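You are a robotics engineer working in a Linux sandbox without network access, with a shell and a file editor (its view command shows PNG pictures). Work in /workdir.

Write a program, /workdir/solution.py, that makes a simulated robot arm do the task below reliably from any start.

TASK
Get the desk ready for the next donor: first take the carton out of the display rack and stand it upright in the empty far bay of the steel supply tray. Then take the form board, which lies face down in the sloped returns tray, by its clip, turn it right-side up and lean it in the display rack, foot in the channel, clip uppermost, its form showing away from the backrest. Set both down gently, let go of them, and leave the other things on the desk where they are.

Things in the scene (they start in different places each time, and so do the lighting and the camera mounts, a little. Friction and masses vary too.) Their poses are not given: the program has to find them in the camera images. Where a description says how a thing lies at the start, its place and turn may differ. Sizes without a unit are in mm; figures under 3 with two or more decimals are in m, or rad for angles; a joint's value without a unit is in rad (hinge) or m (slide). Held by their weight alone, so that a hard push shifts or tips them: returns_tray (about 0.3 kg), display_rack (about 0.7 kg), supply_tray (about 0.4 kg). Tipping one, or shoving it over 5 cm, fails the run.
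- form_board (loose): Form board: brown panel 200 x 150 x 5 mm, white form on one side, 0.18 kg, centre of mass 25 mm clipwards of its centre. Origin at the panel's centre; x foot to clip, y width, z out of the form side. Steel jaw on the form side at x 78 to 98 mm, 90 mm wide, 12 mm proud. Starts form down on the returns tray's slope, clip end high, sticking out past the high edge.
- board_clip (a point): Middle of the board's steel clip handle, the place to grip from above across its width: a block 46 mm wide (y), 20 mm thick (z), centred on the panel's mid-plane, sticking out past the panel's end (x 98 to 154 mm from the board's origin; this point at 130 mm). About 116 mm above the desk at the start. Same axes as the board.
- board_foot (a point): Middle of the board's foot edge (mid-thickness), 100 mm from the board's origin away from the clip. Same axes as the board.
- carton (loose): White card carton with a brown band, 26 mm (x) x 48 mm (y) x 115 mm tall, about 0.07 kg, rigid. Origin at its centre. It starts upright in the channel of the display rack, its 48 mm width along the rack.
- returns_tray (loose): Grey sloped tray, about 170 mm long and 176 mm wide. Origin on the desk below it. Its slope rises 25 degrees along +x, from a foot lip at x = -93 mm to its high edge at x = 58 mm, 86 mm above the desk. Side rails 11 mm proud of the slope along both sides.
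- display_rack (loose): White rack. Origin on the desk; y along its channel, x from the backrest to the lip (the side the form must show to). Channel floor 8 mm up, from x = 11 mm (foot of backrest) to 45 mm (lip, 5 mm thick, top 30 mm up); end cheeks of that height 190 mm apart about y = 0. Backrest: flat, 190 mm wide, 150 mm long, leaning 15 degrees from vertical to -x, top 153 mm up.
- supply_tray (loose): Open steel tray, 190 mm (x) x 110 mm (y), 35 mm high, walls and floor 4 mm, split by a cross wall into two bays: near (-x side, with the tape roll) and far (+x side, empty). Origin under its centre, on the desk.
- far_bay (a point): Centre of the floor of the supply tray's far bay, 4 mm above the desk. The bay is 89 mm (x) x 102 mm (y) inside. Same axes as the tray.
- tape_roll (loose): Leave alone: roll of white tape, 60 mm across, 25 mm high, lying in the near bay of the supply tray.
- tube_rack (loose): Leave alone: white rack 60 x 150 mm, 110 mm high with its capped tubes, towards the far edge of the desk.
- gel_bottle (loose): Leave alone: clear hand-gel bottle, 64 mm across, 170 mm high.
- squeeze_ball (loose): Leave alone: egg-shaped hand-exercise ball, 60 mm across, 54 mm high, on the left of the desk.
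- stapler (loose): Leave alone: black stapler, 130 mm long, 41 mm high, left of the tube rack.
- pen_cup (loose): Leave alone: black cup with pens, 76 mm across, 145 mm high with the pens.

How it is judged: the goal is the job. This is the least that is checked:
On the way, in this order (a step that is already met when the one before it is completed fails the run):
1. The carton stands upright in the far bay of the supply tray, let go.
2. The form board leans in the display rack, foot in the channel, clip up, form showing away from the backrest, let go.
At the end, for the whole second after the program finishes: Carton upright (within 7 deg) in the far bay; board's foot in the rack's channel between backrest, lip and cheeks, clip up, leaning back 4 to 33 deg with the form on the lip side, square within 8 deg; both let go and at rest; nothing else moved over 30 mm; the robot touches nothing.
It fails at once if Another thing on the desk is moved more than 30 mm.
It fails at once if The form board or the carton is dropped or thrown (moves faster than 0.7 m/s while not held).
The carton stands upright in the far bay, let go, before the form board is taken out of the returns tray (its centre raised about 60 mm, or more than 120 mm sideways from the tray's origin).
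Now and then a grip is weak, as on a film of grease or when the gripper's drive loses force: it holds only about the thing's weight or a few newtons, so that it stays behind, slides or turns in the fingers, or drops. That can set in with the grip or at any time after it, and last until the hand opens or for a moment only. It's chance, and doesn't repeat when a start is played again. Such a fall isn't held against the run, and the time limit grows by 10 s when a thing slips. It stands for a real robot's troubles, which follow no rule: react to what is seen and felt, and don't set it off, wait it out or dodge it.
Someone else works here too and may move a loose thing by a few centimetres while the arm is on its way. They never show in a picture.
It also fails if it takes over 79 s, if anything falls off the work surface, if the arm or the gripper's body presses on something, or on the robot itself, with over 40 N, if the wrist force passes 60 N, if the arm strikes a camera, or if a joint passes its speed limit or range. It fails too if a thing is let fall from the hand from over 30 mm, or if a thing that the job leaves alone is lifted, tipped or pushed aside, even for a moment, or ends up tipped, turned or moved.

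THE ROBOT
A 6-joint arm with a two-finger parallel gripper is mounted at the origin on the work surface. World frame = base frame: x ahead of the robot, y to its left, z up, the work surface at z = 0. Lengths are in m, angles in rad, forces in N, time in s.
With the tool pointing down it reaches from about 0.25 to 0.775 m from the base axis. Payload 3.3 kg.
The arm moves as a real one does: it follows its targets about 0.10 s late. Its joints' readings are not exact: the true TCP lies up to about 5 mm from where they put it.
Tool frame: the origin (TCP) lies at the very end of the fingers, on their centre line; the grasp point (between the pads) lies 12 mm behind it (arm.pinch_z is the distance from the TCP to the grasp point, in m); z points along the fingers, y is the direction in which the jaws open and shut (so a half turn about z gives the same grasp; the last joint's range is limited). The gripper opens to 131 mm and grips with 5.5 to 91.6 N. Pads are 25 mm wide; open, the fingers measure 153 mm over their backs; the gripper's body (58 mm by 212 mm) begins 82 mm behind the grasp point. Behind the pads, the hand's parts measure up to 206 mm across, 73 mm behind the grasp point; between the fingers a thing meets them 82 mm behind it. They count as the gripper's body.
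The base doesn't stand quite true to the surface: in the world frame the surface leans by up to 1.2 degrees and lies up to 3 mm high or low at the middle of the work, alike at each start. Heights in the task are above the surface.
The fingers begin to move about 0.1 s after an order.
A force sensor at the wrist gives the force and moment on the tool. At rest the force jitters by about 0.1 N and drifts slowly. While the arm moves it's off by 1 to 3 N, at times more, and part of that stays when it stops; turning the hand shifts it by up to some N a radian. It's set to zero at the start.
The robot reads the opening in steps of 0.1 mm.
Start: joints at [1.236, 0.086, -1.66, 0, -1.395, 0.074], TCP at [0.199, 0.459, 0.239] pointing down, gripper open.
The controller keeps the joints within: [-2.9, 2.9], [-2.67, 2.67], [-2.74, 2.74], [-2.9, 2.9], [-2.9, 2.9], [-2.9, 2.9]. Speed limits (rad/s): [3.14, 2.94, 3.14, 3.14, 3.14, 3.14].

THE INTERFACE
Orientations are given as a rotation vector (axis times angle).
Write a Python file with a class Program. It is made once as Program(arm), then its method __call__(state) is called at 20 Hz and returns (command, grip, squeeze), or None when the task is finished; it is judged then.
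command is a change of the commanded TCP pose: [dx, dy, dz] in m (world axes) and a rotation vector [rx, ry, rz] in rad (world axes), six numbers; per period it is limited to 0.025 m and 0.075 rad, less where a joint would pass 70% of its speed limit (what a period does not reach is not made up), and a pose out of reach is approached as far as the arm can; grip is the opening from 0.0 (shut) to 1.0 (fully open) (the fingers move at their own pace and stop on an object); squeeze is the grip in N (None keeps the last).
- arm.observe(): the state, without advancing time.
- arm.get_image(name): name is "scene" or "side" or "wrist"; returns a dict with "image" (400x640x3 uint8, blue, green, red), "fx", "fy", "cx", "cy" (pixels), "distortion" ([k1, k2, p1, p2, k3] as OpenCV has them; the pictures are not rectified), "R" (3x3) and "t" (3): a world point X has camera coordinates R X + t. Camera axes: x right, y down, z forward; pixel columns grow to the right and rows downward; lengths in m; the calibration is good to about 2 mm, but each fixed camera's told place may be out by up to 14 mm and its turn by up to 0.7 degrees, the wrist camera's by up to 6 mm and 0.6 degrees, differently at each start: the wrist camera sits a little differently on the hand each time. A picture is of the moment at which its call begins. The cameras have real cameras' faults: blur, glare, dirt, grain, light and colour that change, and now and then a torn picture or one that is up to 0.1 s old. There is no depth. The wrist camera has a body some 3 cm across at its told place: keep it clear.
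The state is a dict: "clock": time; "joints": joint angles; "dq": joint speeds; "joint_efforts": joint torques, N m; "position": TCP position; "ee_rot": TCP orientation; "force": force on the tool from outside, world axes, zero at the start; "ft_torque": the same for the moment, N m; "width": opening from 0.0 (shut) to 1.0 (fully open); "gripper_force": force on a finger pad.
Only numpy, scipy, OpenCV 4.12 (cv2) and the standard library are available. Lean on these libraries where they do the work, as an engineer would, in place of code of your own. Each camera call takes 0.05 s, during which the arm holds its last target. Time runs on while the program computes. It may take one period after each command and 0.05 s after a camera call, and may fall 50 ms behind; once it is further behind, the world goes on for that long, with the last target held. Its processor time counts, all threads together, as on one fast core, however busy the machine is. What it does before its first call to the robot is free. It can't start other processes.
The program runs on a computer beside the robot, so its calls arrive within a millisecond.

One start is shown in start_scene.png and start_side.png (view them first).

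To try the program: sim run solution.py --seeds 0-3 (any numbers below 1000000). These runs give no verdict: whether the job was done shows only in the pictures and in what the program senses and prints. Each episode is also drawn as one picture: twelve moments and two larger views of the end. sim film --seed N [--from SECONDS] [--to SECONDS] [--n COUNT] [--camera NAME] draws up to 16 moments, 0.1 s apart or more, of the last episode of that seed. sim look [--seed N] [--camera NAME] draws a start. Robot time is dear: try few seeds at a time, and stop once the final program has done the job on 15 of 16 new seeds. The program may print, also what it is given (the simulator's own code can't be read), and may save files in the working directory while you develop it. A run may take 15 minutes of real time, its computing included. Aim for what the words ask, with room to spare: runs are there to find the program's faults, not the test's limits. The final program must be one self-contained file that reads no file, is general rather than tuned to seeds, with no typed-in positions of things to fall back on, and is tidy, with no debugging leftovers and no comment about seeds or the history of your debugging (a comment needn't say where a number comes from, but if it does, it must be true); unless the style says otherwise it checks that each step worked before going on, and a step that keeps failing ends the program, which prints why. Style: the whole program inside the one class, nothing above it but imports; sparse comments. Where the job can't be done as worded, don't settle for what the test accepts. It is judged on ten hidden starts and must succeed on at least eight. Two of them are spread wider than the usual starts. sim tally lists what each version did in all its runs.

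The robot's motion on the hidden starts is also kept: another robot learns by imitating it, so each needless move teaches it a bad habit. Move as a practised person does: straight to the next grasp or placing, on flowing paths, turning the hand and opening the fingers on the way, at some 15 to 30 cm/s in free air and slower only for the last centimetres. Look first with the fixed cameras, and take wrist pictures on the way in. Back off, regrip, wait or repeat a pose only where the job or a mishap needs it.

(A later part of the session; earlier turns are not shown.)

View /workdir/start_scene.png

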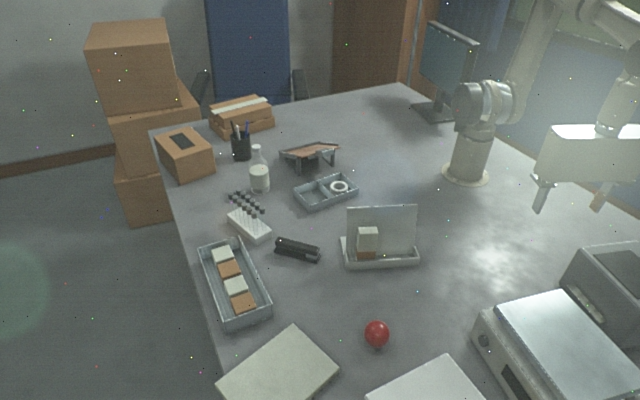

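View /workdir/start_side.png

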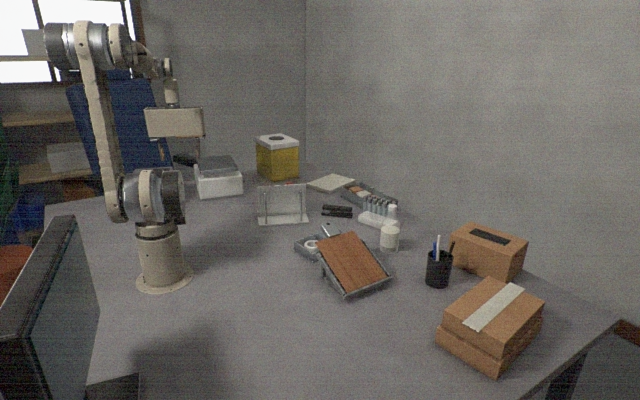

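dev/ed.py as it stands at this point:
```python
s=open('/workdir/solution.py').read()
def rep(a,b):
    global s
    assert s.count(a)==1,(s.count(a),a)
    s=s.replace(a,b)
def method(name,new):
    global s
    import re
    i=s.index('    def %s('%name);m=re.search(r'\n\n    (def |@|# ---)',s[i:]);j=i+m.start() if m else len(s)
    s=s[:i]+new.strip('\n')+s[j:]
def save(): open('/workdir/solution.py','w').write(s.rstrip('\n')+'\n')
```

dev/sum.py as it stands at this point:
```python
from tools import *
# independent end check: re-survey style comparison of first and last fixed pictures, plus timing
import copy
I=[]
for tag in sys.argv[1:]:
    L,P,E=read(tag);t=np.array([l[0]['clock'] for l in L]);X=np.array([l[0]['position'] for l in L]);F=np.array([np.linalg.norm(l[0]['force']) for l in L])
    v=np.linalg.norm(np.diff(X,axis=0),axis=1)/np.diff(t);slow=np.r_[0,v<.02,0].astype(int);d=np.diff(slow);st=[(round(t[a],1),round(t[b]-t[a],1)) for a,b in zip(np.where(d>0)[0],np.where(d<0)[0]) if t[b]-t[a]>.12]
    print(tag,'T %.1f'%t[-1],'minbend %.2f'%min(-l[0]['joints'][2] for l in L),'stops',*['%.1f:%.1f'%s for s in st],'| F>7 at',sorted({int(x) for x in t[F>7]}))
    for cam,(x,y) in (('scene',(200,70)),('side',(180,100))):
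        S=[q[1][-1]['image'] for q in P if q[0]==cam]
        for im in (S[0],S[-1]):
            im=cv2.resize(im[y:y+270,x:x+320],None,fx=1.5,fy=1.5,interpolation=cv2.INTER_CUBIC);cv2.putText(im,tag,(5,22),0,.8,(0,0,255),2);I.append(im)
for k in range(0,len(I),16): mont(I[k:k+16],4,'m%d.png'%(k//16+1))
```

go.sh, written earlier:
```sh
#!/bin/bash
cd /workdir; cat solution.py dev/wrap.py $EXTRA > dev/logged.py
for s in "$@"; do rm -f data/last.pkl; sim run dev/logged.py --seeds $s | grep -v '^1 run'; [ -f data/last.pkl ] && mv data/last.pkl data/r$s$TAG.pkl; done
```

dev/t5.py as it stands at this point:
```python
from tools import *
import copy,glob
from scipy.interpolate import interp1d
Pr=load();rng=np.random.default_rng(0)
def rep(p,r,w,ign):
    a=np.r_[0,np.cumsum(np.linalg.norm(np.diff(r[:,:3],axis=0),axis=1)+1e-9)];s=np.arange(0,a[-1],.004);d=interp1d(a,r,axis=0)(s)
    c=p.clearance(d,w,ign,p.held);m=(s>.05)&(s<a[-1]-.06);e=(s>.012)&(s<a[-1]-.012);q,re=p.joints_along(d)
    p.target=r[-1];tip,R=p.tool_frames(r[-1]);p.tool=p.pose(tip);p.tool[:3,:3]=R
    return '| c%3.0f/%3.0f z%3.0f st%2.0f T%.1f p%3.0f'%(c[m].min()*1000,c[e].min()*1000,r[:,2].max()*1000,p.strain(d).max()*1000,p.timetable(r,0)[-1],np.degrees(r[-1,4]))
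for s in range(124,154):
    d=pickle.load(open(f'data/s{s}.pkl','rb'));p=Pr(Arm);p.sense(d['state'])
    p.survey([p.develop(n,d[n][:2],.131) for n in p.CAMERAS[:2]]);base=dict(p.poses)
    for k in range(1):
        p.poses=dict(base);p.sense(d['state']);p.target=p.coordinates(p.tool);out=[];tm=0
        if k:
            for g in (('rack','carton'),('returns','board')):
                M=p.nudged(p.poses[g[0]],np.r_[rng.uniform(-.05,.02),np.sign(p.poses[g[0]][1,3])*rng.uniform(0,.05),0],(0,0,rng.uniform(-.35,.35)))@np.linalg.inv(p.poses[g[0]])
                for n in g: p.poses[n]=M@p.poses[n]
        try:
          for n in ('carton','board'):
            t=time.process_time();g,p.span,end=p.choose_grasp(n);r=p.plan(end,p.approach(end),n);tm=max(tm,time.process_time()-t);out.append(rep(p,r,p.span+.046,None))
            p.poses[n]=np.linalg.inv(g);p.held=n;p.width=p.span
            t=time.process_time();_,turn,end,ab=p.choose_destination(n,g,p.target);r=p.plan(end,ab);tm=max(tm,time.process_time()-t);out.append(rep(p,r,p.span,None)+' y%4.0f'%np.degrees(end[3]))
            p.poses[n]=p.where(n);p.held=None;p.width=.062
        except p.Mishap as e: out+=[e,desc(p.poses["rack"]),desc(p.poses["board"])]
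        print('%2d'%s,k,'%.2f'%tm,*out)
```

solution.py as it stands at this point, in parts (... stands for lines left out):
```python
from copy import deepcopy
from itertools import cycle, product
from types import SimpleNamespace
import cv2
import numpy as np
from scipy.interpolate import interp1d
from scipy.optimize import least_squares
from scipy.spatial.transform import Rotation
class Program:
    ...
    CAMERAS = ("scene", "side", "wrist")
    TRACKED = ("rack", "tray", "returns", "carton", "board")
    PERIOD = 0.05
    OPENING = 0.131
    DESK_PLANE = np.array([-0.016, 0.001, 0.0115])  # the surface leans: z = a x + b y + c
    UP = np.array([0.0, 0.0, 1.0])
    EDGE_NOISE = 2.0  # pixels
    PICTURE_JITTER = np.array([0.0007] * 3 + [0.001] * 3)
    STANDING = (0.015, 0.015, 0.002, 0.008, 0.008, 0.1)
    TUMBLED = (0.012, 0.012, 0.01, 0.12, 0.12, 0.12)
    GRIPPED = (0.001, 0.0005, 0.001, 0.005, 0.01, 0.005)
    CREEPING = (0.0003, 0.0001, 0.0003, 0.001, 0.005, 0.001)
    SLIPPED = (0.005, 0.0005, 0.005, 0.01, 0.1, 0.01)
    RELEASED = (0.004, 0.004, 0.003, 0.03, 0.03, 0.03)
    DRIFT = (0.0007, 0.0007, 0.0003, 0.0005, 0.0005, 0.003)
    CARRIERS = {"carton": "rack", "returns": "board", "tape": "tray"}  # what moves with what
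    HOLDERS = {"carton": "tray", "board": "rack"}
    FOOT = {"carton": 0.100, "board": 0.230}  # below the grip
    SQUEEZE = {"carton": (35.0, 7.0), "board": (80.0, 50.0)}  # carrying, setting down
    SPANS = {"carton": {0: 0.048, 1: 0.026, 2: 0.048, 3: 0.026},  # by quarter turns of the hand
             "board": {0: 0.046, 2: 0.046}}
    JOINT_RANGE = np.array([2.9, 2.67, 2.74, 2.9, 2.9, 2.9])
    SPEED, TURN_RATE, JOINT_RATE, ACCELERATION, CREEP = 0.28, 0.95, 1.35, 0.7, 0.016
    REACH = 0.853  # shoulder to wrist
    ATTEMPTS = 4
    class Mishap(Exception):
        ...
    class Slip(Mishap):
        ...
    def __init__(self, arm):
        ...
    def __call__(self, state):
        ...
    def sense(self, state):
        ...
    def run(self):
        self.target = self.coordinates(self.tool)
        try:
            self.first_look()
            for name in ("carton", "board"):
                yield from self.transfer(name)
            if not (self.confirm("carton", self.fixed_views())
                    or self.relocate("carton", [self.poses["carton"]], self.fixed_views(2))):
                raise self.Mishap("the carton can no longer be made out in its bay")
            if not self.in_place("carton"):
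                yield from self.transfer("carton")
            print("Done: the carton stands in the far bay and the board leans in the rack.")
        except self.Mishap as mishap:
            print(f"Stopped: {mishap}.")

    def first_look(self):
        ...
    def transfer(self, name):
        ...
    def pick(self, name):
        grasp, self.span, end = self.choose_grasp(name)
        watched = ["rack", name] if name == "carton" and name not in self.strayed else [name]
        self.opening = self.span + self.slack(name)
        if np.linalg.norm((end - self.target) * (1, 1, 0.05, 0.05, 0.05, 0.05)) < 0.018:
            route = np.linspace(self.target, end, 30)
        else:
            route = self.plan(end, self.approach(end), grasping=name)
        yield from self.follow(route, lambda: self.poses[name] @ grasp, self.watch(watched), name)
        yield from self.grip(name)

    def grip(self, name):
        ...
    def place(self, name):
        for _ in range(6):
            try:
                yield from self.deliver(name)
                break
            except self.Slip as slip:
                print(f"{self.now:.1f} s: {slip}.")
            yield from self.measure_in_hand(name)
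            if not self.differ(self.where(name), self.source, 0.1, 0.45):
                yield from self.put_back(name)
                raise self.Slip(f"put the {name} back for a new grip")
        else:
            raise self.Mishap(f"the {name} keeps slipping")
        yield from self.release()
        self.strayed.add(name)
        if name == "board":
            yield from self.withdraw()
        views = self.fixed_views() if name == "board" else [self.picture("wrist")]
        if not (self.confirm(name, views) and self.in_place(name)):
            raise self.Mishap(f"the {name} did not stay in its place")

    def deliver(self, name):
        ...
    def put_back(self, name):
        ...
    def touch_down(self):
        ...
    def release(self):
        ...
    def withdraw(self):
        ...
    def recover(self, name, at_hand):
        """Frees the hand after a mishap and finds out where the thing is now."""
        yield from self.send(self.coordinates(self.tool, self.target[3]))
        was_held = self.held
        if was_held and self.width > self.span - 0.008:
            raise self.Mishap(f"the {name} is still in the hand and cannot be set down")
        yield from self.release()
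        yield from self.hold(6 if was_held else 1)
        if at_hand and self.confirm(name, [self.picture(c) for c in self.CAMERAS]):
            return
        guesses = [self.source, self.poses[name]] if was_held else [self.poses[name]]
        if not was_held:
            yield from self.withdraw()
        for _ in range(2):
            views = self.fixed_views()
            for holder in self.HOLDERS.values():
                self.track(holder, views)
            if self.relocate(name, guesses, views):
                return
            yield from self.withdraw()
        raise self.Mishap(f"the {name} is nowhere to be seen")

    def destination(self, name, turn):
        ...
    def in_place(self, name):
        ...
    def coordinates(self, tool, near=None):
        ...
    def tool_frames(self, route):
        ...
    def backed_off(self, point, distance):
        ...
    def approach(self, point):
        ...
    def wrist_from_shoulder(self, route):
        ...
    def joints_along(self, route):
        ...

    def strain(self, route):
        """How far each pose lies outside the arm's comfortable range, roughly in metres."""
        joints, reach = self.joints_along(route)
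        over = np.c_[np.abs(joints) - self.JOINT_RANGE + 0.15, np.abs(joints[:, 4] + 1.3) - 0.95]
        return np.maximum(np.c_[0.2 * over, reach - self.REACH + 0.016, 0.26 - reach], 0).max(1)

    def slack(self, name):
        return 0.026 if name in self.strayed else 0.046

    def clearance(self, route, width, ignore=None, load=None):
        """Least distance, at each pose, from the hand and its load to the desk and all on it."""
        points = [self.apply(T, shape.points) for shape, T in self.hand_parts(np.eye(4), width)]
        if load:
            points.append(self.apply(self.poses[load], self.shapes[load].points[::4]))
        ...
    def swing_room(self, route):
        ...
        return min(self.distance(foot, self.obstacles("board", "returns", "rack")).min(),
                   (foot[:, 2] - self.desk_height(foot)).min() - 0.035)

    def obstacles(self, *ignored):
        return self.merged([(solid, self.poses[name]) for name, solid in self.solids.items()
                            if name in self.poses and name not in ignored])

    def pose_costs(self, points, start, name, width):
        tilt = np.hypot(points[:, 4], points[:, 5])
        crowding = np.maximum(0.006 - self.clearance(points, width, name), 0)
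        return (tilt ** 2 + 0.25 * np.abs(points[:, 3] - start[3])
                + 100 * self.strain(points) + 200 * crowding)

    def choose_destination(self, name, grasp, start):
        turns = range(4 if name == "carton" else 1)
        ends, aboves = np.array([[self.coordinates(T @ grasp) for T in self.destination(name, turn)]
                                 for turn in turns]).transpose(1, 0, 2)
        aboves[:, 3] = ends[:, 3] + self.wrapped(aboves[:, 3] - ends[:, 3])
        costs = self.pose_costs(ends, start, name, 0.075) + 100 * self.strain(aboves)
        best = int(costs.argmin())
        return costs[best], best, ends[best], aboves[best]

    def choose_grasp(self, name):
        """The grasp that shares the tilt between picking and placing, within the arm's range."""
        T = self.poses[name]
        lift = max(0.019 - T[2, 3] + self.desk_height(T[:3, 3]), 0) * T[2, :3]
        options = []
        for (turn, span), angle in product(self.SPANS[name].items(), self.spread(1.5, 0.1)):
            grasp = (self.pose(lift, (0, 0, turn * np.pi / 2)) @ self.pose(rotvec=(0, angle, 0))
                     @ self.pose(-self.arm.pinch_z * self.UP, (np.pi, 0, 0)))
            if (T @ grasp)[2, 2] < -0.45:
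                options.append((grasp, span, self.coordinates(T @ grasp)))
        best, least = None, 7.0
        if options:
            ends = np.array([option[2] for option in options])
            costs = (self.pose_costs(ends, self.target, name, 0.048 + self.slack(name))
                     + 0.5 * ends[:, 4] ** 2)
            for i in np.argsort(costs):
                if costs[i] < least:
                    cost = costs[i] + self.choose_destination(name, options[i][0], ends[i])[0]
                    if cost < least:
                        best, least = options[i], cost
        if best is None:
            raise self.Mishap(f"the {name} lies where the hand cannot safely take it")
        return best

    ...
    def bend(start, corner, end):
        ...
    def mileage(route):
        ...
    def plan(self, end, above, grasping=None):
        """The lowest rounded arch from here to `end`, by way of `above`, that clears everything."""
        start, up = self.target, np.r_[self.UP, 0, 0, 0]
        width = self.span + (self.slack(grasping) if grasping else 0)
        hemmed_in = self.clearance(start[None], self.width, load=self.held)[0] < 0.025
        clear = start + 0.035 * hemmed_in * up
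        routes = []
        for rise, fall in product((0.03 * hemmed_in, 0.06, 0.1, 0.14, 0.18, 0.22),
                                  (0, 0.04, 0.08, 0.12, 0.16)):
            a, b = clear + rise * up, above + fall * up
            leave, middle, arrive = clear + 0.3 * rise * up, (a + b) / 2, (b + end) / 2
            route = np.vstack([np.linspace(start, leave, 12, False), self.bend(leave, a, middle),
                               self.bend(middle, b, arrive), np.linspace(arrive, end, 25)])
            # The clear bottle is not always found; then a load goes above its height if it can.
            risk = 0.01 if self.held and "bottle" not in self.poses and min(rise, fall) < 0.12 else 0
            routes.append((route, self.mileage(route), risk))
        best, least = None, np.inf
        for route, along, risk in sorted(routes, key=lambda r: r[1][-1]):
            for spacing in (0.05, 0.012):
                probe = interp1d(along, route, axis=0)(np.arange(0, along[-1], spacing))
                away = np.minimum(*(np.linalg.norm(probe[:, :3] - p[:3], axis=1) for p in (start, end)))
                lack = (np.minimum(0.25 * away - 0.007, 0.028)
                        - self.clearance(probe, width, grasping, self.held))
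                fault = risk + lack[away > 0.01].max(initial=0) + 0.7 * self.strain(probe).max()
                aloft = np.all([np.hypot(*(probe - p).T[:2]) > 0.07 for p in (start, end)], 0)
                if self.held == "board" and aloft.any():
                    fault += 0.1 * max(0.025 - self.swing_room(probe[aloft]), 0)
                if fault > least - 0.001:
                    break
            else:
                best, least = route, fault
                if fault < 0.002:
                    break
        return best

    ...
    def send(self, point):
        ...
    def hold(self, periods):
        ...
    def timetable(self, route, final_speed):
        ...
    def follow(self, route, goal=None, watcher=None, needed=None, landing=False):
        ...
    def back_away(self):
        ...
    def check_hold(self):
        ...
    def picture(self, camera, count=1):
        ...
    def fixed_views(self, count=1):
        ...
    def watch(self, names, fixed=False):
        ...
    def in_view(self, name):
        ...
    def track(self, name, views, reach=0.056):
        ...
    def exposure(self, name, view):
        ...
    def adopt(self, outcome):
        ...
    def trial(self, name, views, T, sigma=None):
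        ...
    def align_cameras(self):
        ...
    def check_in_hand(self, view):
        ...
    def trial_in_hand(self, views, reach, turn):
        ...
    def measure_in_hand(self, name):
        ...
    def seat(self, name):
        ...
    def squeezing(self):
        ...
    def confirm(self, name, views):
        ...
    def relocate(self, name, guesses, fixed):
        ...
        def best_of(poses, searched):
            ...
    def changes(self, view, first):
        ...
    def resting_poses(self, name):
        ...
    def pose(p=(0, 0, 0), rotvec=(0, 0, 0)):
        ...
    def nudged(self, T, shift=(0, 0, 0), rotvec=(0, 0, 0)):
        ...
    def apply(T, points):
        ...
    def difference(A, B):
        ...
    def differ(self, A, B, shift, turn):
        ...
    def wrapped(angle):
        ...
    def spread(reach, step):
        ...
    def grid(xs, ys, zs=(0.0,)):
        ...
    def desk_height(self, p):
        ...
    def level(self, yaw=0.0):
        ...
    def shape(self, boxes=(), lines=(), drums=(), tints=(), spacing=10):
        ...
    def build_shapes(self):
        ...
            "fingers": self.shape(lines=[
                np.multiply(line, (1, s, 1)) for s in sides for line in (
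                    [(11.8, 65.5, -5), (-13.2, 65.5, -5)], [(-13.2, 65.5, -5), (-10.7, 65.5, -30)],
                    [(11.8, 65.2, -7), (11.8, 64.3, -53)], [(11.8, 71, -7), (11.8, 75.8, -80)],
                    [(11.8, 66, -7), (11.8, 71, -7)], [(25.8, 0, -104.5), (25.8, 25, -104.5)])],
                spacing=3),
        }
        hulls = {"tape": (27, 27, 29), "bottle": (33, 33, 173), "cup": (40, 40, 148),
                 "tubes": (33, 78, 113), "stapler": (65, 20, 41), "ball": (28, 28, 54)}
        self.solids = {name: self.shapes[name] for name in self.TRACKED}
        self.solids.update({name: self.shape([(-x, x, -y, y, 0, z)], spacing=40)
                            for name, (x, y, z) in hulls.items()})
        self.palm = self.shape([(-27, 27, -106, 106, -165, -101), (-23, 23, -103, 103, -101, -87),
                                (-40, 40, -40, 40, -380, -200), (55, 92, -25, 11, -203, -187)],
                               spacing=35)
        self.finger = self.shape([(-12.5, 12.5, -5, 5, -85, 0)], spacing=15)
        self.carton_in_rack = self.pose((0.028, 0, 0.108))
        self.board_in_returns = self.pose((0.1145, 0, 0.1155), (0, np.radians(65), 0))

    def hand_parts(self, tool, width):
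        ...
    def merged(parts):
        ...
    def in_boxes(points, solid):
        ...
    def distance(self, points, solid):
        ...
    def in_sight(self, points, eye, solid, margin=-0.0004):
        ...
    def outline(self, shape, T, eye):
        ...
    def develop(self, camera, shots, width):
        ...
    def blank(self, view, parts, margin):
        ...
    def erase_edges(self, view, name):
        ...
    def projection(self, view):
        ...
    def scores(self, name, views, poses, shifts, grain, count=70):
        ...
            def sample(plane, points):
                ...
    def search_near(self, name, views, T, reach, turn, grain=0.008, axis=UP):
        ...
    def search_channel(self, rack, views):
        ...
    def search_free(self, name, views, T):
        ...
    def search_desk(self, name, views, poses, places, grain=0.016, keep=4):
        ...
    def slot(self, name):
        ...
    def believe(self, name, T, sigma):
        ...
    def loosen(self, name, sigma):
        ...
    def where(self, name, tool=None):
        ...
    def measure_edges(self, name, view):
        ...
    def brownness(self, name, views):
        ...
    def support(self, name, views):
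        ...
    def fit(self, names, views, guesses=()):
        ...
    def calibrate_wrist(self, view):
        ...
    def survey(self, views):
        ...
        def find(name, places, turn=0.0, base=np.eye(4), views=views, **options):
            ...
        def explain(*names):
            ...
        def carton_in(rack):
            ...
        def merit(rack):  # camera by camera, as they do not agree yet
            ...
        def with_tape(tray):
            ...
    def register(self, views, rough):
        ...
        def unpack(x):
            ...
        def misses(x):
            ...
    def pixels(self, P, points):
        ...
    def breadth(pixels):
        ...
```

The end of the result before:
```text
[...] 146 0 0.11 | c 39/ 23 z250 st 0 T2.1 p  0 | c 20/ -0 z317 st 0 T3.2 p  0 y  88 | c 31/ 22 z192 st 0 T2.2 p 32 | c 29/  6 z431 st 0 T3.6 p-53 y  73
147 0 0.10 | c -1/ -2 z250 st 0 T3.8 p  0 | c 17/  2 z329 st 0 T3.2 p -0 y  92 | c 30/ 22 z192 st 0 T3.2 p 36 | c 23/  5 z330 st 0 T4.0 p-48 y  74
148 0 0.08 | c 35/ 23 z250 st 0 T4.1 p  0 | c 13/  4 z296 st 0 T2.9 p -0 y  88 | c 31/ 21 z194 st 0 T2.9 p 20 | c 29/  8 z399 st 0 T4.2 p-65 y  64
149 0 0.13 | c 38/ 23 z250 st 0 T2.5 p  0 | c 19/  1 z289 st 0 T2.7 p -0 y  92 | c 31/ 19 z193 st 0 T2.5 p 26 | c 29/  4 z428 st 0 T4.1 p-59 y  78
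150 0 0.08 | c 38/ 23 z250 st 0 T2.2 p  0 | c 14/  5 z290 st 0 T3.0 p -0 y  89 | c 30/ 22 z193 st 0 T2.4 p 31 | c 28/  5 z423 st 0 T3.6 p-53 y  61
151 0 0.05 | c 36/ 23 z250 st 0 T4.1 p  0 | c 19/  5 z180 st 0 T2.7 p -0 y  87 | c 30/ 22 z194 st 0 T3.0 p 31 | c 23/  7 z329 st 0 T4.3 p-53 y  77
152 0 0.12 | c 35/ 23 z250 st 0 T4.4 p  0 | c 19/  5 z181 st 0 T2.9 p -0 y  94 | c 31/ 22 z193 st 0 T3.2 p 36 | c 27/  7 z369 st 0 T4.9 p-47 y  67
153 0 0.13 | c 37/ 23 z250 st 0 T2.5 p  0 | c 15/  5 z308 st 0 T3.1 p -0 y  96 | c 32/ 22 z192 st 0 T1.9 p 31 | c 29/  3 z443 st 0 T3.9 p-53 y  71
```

```bash
cd /workdir/dev && cat > e1.py <<'E'
from ed import *
rep('''    def slack(self, name):
        return 0.026 if name in self.strayed else 0.046
''','''    def choose_opening(self, name, end):
        """A generous opening for the grasp, or a narrower one where things stand close."""
        return max(self.span + np.array([0.024, 0.034, 0.046]),
                   key=lambda width: min(self.clearance(end[None], width, name)[0], 0.018) + 0.1 * width)
''')
rep("self.opening = self.span + self.slack(name)","self.opening = self.choose_opening(name, end)")
rep('''(self.pose_costs(ends, self.target, name, 0.048 + self.slack(name))
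                     + 0.5 * ends[:, 4] ** 2)''','self.pose_costs(ends, self.target, name) + 0.5 * ends[:, 4] ** 2')
rep("self.pose_costs(ends, start, name, 0.075)","self.pose_costs(ends, start, name)")
rep("def pose_costs(self, points, start, name, width):","def pose_costs(self, points, start, name):")
rep("self.clearance(points, width, name)","self.clearance(points, 0.076, name)")
rep("width = self.span + (self.slack(grasping) if grasping else 0)","width = self.opening if grasping else self.span")
rep('''"bottle": (33, 33, 173), "cup": (40, 40, 148),
                 "tubes": (33, 78, 113), "stapler"''','''"cup": (40, 40, 148), "tubes": (33, 78, 113),
                 "stapler"''')
rep('''        self.palm = ''','''        self.solids["bottle"] = self.shape(
            [(-r, r, -0.45 * r, 0.45 * r, 0, top, self.pose(rotvec=(0, 0, k * np.pi / 4)))
             for r, top in ((34, 140), (22, 174)) for k in range(4)], spacing=40)
        self.palm = ''')
save()
E
python3 e1.py; cd ..; grep -n slack solution.py; sed -i 's/r=p.plan(end,p.approach(end),n)/p.opening=p.choose_opening(n,end);r=p.plan(end,p.approach(end),n)/; s/rep(p,r,p.span+.046,None)/rep(p,r,p.opening,n)+" o%.0f"%(p.opening*1e3)/' dev/t5.py; python3 dev/t5.py | cut -c1-150; dev/go.sh 147 140; python3 dev/sum.py 147 140; sim tally | tail -3
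```

View /workdir/m1.png

```text
124 0 0.11 | c 50/ 33 z250 st 0 T3.6 p -0 o94 | c 23/  1 z180 st 0 T2.3 p -0 y  95 | c 31/ 22 z195 st 0 T2.8 p 19 o92 | c 29/  7 z397 st 3 T4.1 p-65 y
125 0 0.13 | c 38/ 27 z250 st 0 T2.5 p  0 o94 | c 14/  5 z308 st 0 T3.1 p -0 y  86 | c 33/ 22 z192 st 0 T2.0 p 31 o92 | c 29/  3 z434 st 0 T4.0 p-53 y
126 0 0.10 | c 42/ 28 z250 st 0 T1.9 p  0 o94 | c 16/  3 z291 st 0 T3.0 p -0 y  87 | c 31/ 22 z193 st 0 T2.3 p 31 o92 | c 29/  4 z424 st 0 T3.6 p-53 y
127 0 0.13 | c 46/ 32 z250 st 0 T2.0 p  0 o94 | c 19/  1 z291 st 0 T2.8 p  0 y  83 | c 31/ 22 z193 st 0 T2.5 p 36 o92 | c 29/  3 z430 st 0 T3.9 p-48 y
128 0 0.12 | c 43/ 24 z250 st 0 T3.7 p  0 o94 | c 15/  2 z181 st 0 T2.4 p -0 y  96 | c 31/ 22 z193 st 0 T3.0 p 31 o92 | c 29/  5 z428 st 6 T4.4 p-53 y
129 0 0.06 | c 47/ 28 z250 st 0 T4.1 p  0 o94 | c 16/  4 z273 st 0 T3.0 p -0 y  87 | c 30/ 22 z194 st 0 T3.7 p 31 o92 | c 23/  8 z330 st 0 T4.7 p-53 y
130 0 0.05 | c 50/ 30 z250 st 0 T4.2 p  0 o94 | c 20/  5 z182 st 0 T2.9 p  0 y  82 | c 31/ 22 z192 st 0 T2.7 p 31 o92 | c 24/  8 z328 st 0 T4.1 p-53 y
131 0 0.12 | c 35/ 23 z250 st 0 T2.1 p  0 o94 | c 10/  1 z310 st 0 T3.3 p -0 y  85 | c 32/ 22 z193 st 0 T2.2 p 31 o92 | c 28/  6 z429 st 0 T3.9 p-53 y
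132 0 0.04 | c 49/ 30 z250 st 0 T3.4 p  0 o94 | c 19/  4 z181 st 0 T2.5 p -0 y  92 | c 30/ 20 z193 st 0 T3.0 p 31 o92 | c 24/  6 z313 st 0 T3.6 p-53 y
133 0 0.13 | c 42/ 30 z250 st 0 T2.7 p  0 o94 | c 16/  4 z307 st 0 T2.9 p -0 y  96 | c 30/ 22 z221 st 0 T2.8 p 31 o92 | c 29/  4 z426 st 0 T4.1 p-53 y
134 0 0.11 | c 50/ 31 z250 st 0 T4.2 p  0 o94 | c 23/ -0 z180 st 0 T2.5 p -0 y  86 | c 31/ 22 z190 st 0 T2.7 p 43 o92 | c 28/  8 z361 st 0 T4.1 p-42 y
135 0 0.14 | c 39/ 27 z250 st 0 T2.5 p  0 o94 | c 15/  4 z309 st 0 T2.9 p -0 y  90 | c 31/ 22 z191 st 0 T2.4 p 36 o92 | c 29/  4 z429 st 0 T4.1 p-48 y
136 0 0.11 | c 37/ 25 z250 st 0 T2.4 p  0 o94 | c 14/  3 z290 st 0 T2.9 p -0 y  96 | c 30/ 22 z193 st 0 T2.3 p 31 o92 | c 28/  5 z422 st 0 T3.6 p-53 y
137 0 0.16 | c 45/ 32 z250 st 0 T2.3 p  0 o94 | c 20/ -0 z290 st 0 T2.8 p  0 y  94 | c 32/ 22 z194 st 0 T1.9 p 31 o92 | c 28/  4 z445 st 0 T3.7 p-53 y
138 0 0.09 | c 42/ 29 z250 st 0 T1.9 p  0 o94 | c 18/  1 z291 st 0 T3.2 p  0 y  88 | c 31/ 20 z194 st 0 T2.3 p 20 o92 | c 28/  6 z430 st 0 T4.0 p-64 y
139 0 0.10 | c 46/ 34 z250 st 0 T2.2 p  0 o94 | c 21/ -1 z290 st 0 T2.8 p -0 y  84 | c 32/ 22 z194 st 0 T2.1 p 31 o92 | c 29/  6 z429 st 0 T3.8 p-53 y
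140 0 0.13 | c 38/ 25 z250 st 0 T2.7 p  0 o94 | c 13/  4 z289 st 0 T2.5 p -0 y  94 | c 33/ 22 z192 st 0 T1.8 p 36 o92 | c 29/  4 z434 st 0 T3.4 p-47 y
141 0 0.06 | c 49/ 32 z250 st 0 T3.8 p  0 o94 | c 21/  1 z179 st 0 T2.1 p  0 y  87 | c 31/ 22 z193 st 0 T2.6 p 20 o92 | c 28/  2 z366 st 1 T3.4 p-64 y
142 0 0.06 | c 49/ 30 z250 st 0 T3.8 p  0 o94 | c 20/  3 z181 st 0 T2.4 p  0 y  92 | c 31/ 22 z192 st 0 T3.1 p 36 o92 | c 24/  7 z329 st 0 T4.1 p-48 y
143 0 0.11 | c 42/ 29 z250 st 0 T2.0 p  0 o94 | c 17/  2 z291 st 0 T3.1 p -0 y  91 | c 33/ 22 z193 st 0 T1.9 p 31 o92 | c 28/  7 z436 st 0 T3.8 p-53 y
144 0 0.17 | c 53/ 33 z250 st 0 T4.1 p -0 o94 | c 24/  0 z180 st 0 T2.6 p -0 y  92 | c 32/ 22 z195 st 0 T2.7 p 14 o92 | c 29/  8 z406 st18 T4.4 p-71 y
145 0 0.13 | c 41/ 29 z250 st 0 T2.4 p  0 o94 | c 14/  5 z290 st 0 T2.6 p -0 y  91 | c 33/ 22 z193 st 0 T2.1 p 31 o92 | c 29/  7 z428 st 0 T3.6 p-53 y
146 0 0.10 | c 48/ 34 z250 st 0 T2.1 p  0 o94 | c 20/ -0 z317 st 0 T3.2 p  0 y  88 | c 31/ 22 z192 st 0 T2.2 p 32 o92 | c 29/  6 z431 st 0 T3.6 p-53 y
147 0 0.07 | c 22/ 17 z250 st 0 T3.8 p  0 o72 | c 17/  2 z310 st 0 T3.0 p -0 y  92 | c 30/ 22 z192 st 0 T3.2 p 36 o92 | c 23/  5 z330 st 0 T4.0 p-48 y
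148 0 0.10 | c 43/ 25 z250 st 0 T4.1 p  0 o94 | c 16/  4 z236 st 0 T2.7 p -0 y  88 | c 31/ 22 z194 st 0 T2.9 p 20 o92 | c 29/  8 z399 st 0 T4.2 p-65 y
149 0 0.16 | c 46/ 32 z250 st 0 T2.5 p  0 o94 | c 19/  1 z289 st 0 T2.7 p -0 y  92 | c 32/ 20 z192 st 0 T2.5 p 31 o92 | c 29/  4 z428 st 0 T4.1 p-53 y
150 0 0.11 | c 38/ 28 z250 st 0 T2.2 p  0 o94 | c 14/  5 z290 st 0 T3.0 p -0 y  89 | c 30/ 22 z193 st 0 T2.4 p 31 o92 | c 28/  5 z423 st 0 T3.6 p-53 y
151 0 0.06 | c 46/ 27 z250 st 0 T4.1 p  0 o94 | c 19/  5 z180 st 0 T2.7 p -0 y  87 | c 30/ 22 z194 st 0 T3.0 p 31 o92 | c 23/  7 z329 st 0 T4.3 p-53 y
152 0 0.10 | c 46/ 28 z250 st 0 T4.4 p  0 o94 | c 19/  5 z181 st 0 T2.9 p -0 y  94 | c 31/ 22 z193 st 0 T3.2 p 36 o92 | c 27/  7 z369 st 0 T4.9 p-47 y
153 0 0.13 | c 41/ 28 z250 st 0 T2.5 p  0 o94 | c 15/  5 z308 st 0 T3.1 p -0 y  96 | c 32/ 22 z192 st 0 T1.9 p 31 o92 | c 29/  3 z443 st 0 T3.9 p-53 y
seed 147: ran (19.98 s, 0.83 s of it while the program computed)
  peaks (forces smoothed over 0.04 s; joint_speed as a share of its limit): {'wrist_N': 11.17, 'joint_speed': 0.4}
  printed:
    Done: the carton stands in the far bay and the board leans in the rack.
seed 147 drawn, picture: /workdir/pics/film_112_147.png
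seed 140: ran (16.22 s, 0.82 s of it while the program computed)
  peaks (forces smoothed over 0.04 s; joint_speed as a share of its limit): {'wrist_N': 15.09, 'joint_speed': 0.45}
  printed:
    Done: the carton stands in the far bay and the board leans in the rack.
seed 140 drawn, picture: /workdir/pics/film_113_140.png
147 T 18.5 minbend 0.90 stops 0.0:1.2 4.8:0.6 8.3:0.8 12.1:0.7 16.7:0.4 17.2:0.4 18.3:0.1 | F>7 at [8, 17]
140 T 14.7 minbend 1.21 stops 0.0:1.2 3.6:0.8 6.7:0.8 9.2:0.8 13.2:0.7 | F>7 at [7]
version 21, dev/logged.py: 2 runs, on seeds 146,203; peak wrist force 13 N, highest fall 0 mm, largest shift of a thing to be left alone 0 mm
version 22, dev/logged.py: 2 runs, on seeds 140,147; peak wrist force 15 N, highest fall 0 mm, largest shift of a thing to be left alone 1 mm
The program as it stands hasn't run.
```

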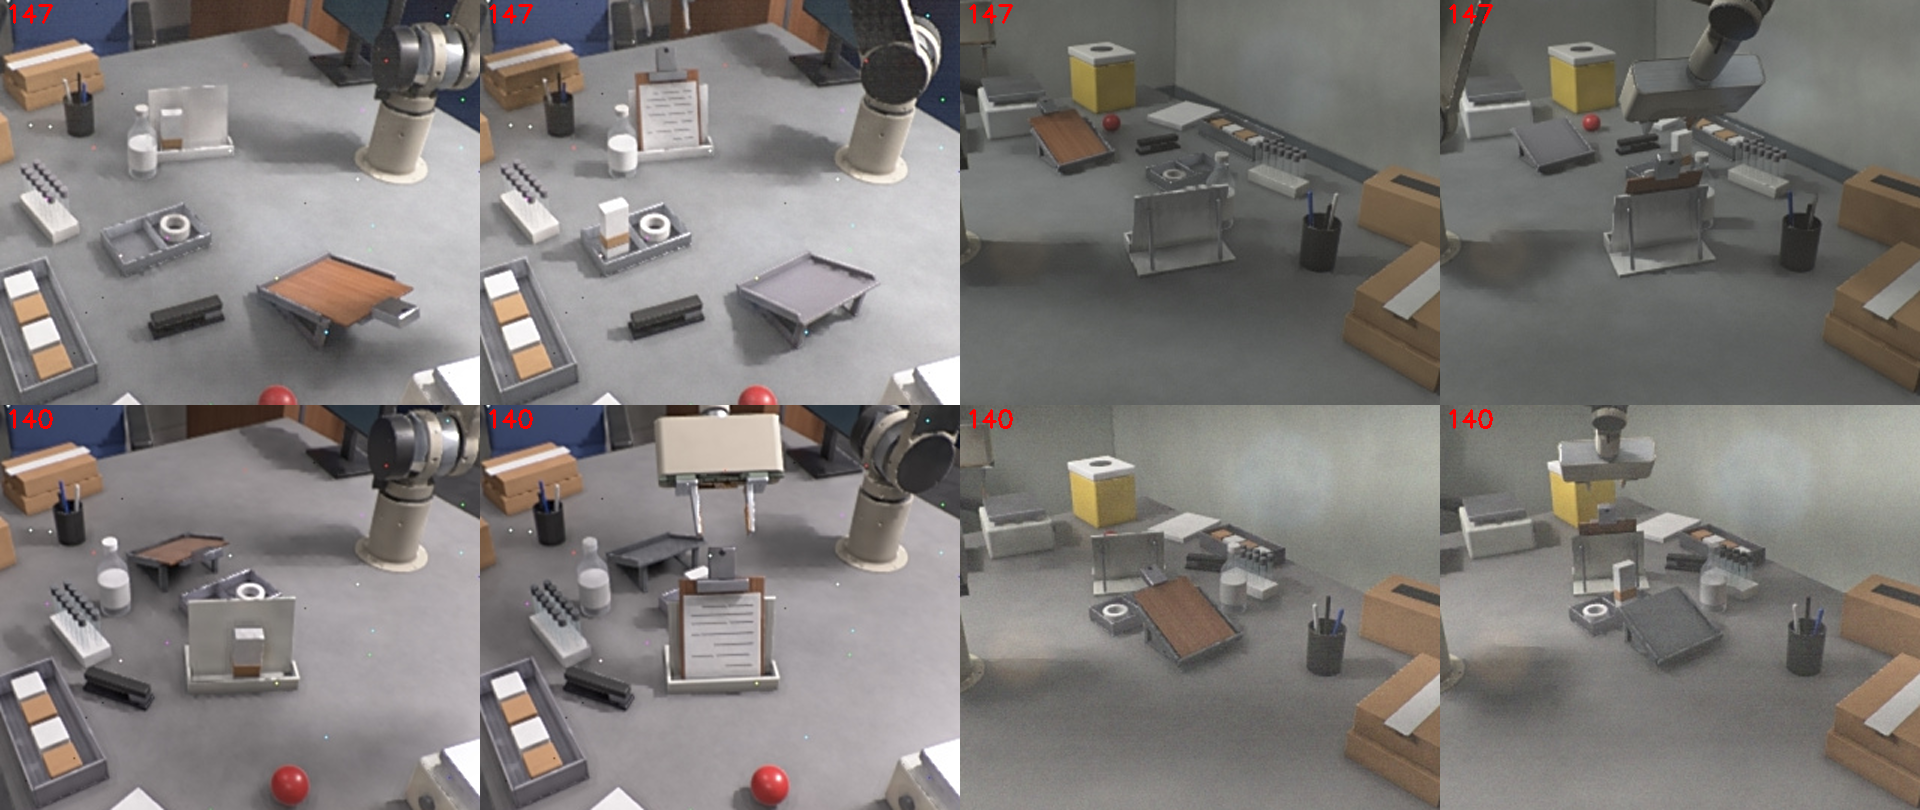

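```bash
cd /workdir/dev && cat > e1.py <<'E'
from ed import *
rep('''            if not (self.confirm("carton", self.fixed_views())
''','''            views = self.fixed_views()
            hidden = self.support("carton", views)[1] < 25
            if not (self.confirm("carton", views) or hidden
''')
rep('''        return max(self.span + np.array([0.024, 0.034, 0.046]),
                   key=lambda width: min(self.clearance(end[None], width, name)[0], 0.018) + 0.1 * width)
''','''        return max(self.span + np.array([0.024, 0.034, 0.046]),
                   key=lambda w: min(self.clearance(end[None], w, name)[0], 0.018) + 0.1 * w)
''')
save()
E
python3 e1.py; cd ..; python3 -m pyflakes solution.py; md5sum solution.py
cat > dev/ends.py <<'E'
import sys,glob,os,cv2,numpy as np
I=[]
for s in sys.argv[1:]:
    im=cv2.imread(max(glob.glob(f'/workdir/pics/film_*_{s}.png'),key=os.path.getmtime))
    z=lambda x,y:cv2.resize(im[y+45:y+195,x+80:x+260],(480,400),interpolation=cv2.INTER_CUBIC)
    r=np.hstack([z(0,0),z(900,450),cv2.resize(im[790:1040,750:1100],(560,400),interpolation=cv2.INTER_CUBIC),cv2.resize(im[675:,:600],(480,400))]);cv2.putText(r,s,(5,25),0,.9,(0,0,255),2);I.append(r)
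cv2.imwrite('/workdir/m1.png',np.vstack(I))
E
sim run solution.py --seeds 300-303 | grep -v drawn; ls pics/*_30?.png; python3 dev/ends.py $(ls pics/film_*_30[0-3].png | sed 's/.*_//;s/.png//')
```

View /workdir/m1.png

```text
6c079fa512518f9f21487c6635ca28cf  solution.py
seed 300: ran (23.47 s, 0.97 s of it while the program computed)
  peaks (forces smoothed over 0.04 s; joint_speed as a share of its limit): {'wrist_N': 11.88, 'joint_speed': 0.39}
  printed:
    13.3 s: the board is slipping in the fingers.
    14.9 s: put the board back for a new grip.
    Done: the carton stands in the far bay and the board leans in the rack.
seed 301: ran (19.12 s, 0.72 s of it while the program computed)
  peaks (forces smoothed over 0.04 s; joint_speed as a share of its limit): {'wrist_N': 10.92, 'joint_speed': 0.37}
  printed:
    Done: the carton stands in the far bay and the board leans in the rack.
seed 302: ran (19.5 s, 0.75 s of it while the program computed)
  peaks (forces smoothed over 0.04 s; joint_speed as a share of its limit): {'wrist_N': 10.92, 'joint_speed': 0.47}
  printed:
    Done: the carton stands in the far bay and the board leans in the rack.
seed 303: ran (19.87 s, 0.67 s of it while the program computed)
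  peaks (forces smoothed over 0.04 s; joint_speed as a share of its limit): {'wrist_N': 11.51, 'joint_speed': 0.53}
  printed:
    Done: the carton stands in the far bay and the board leans in the rack.
4 run
pics/film_117_300.png
pics/film_117_301.png
pics/film_117_302.png
pics/film_117_303.png
```

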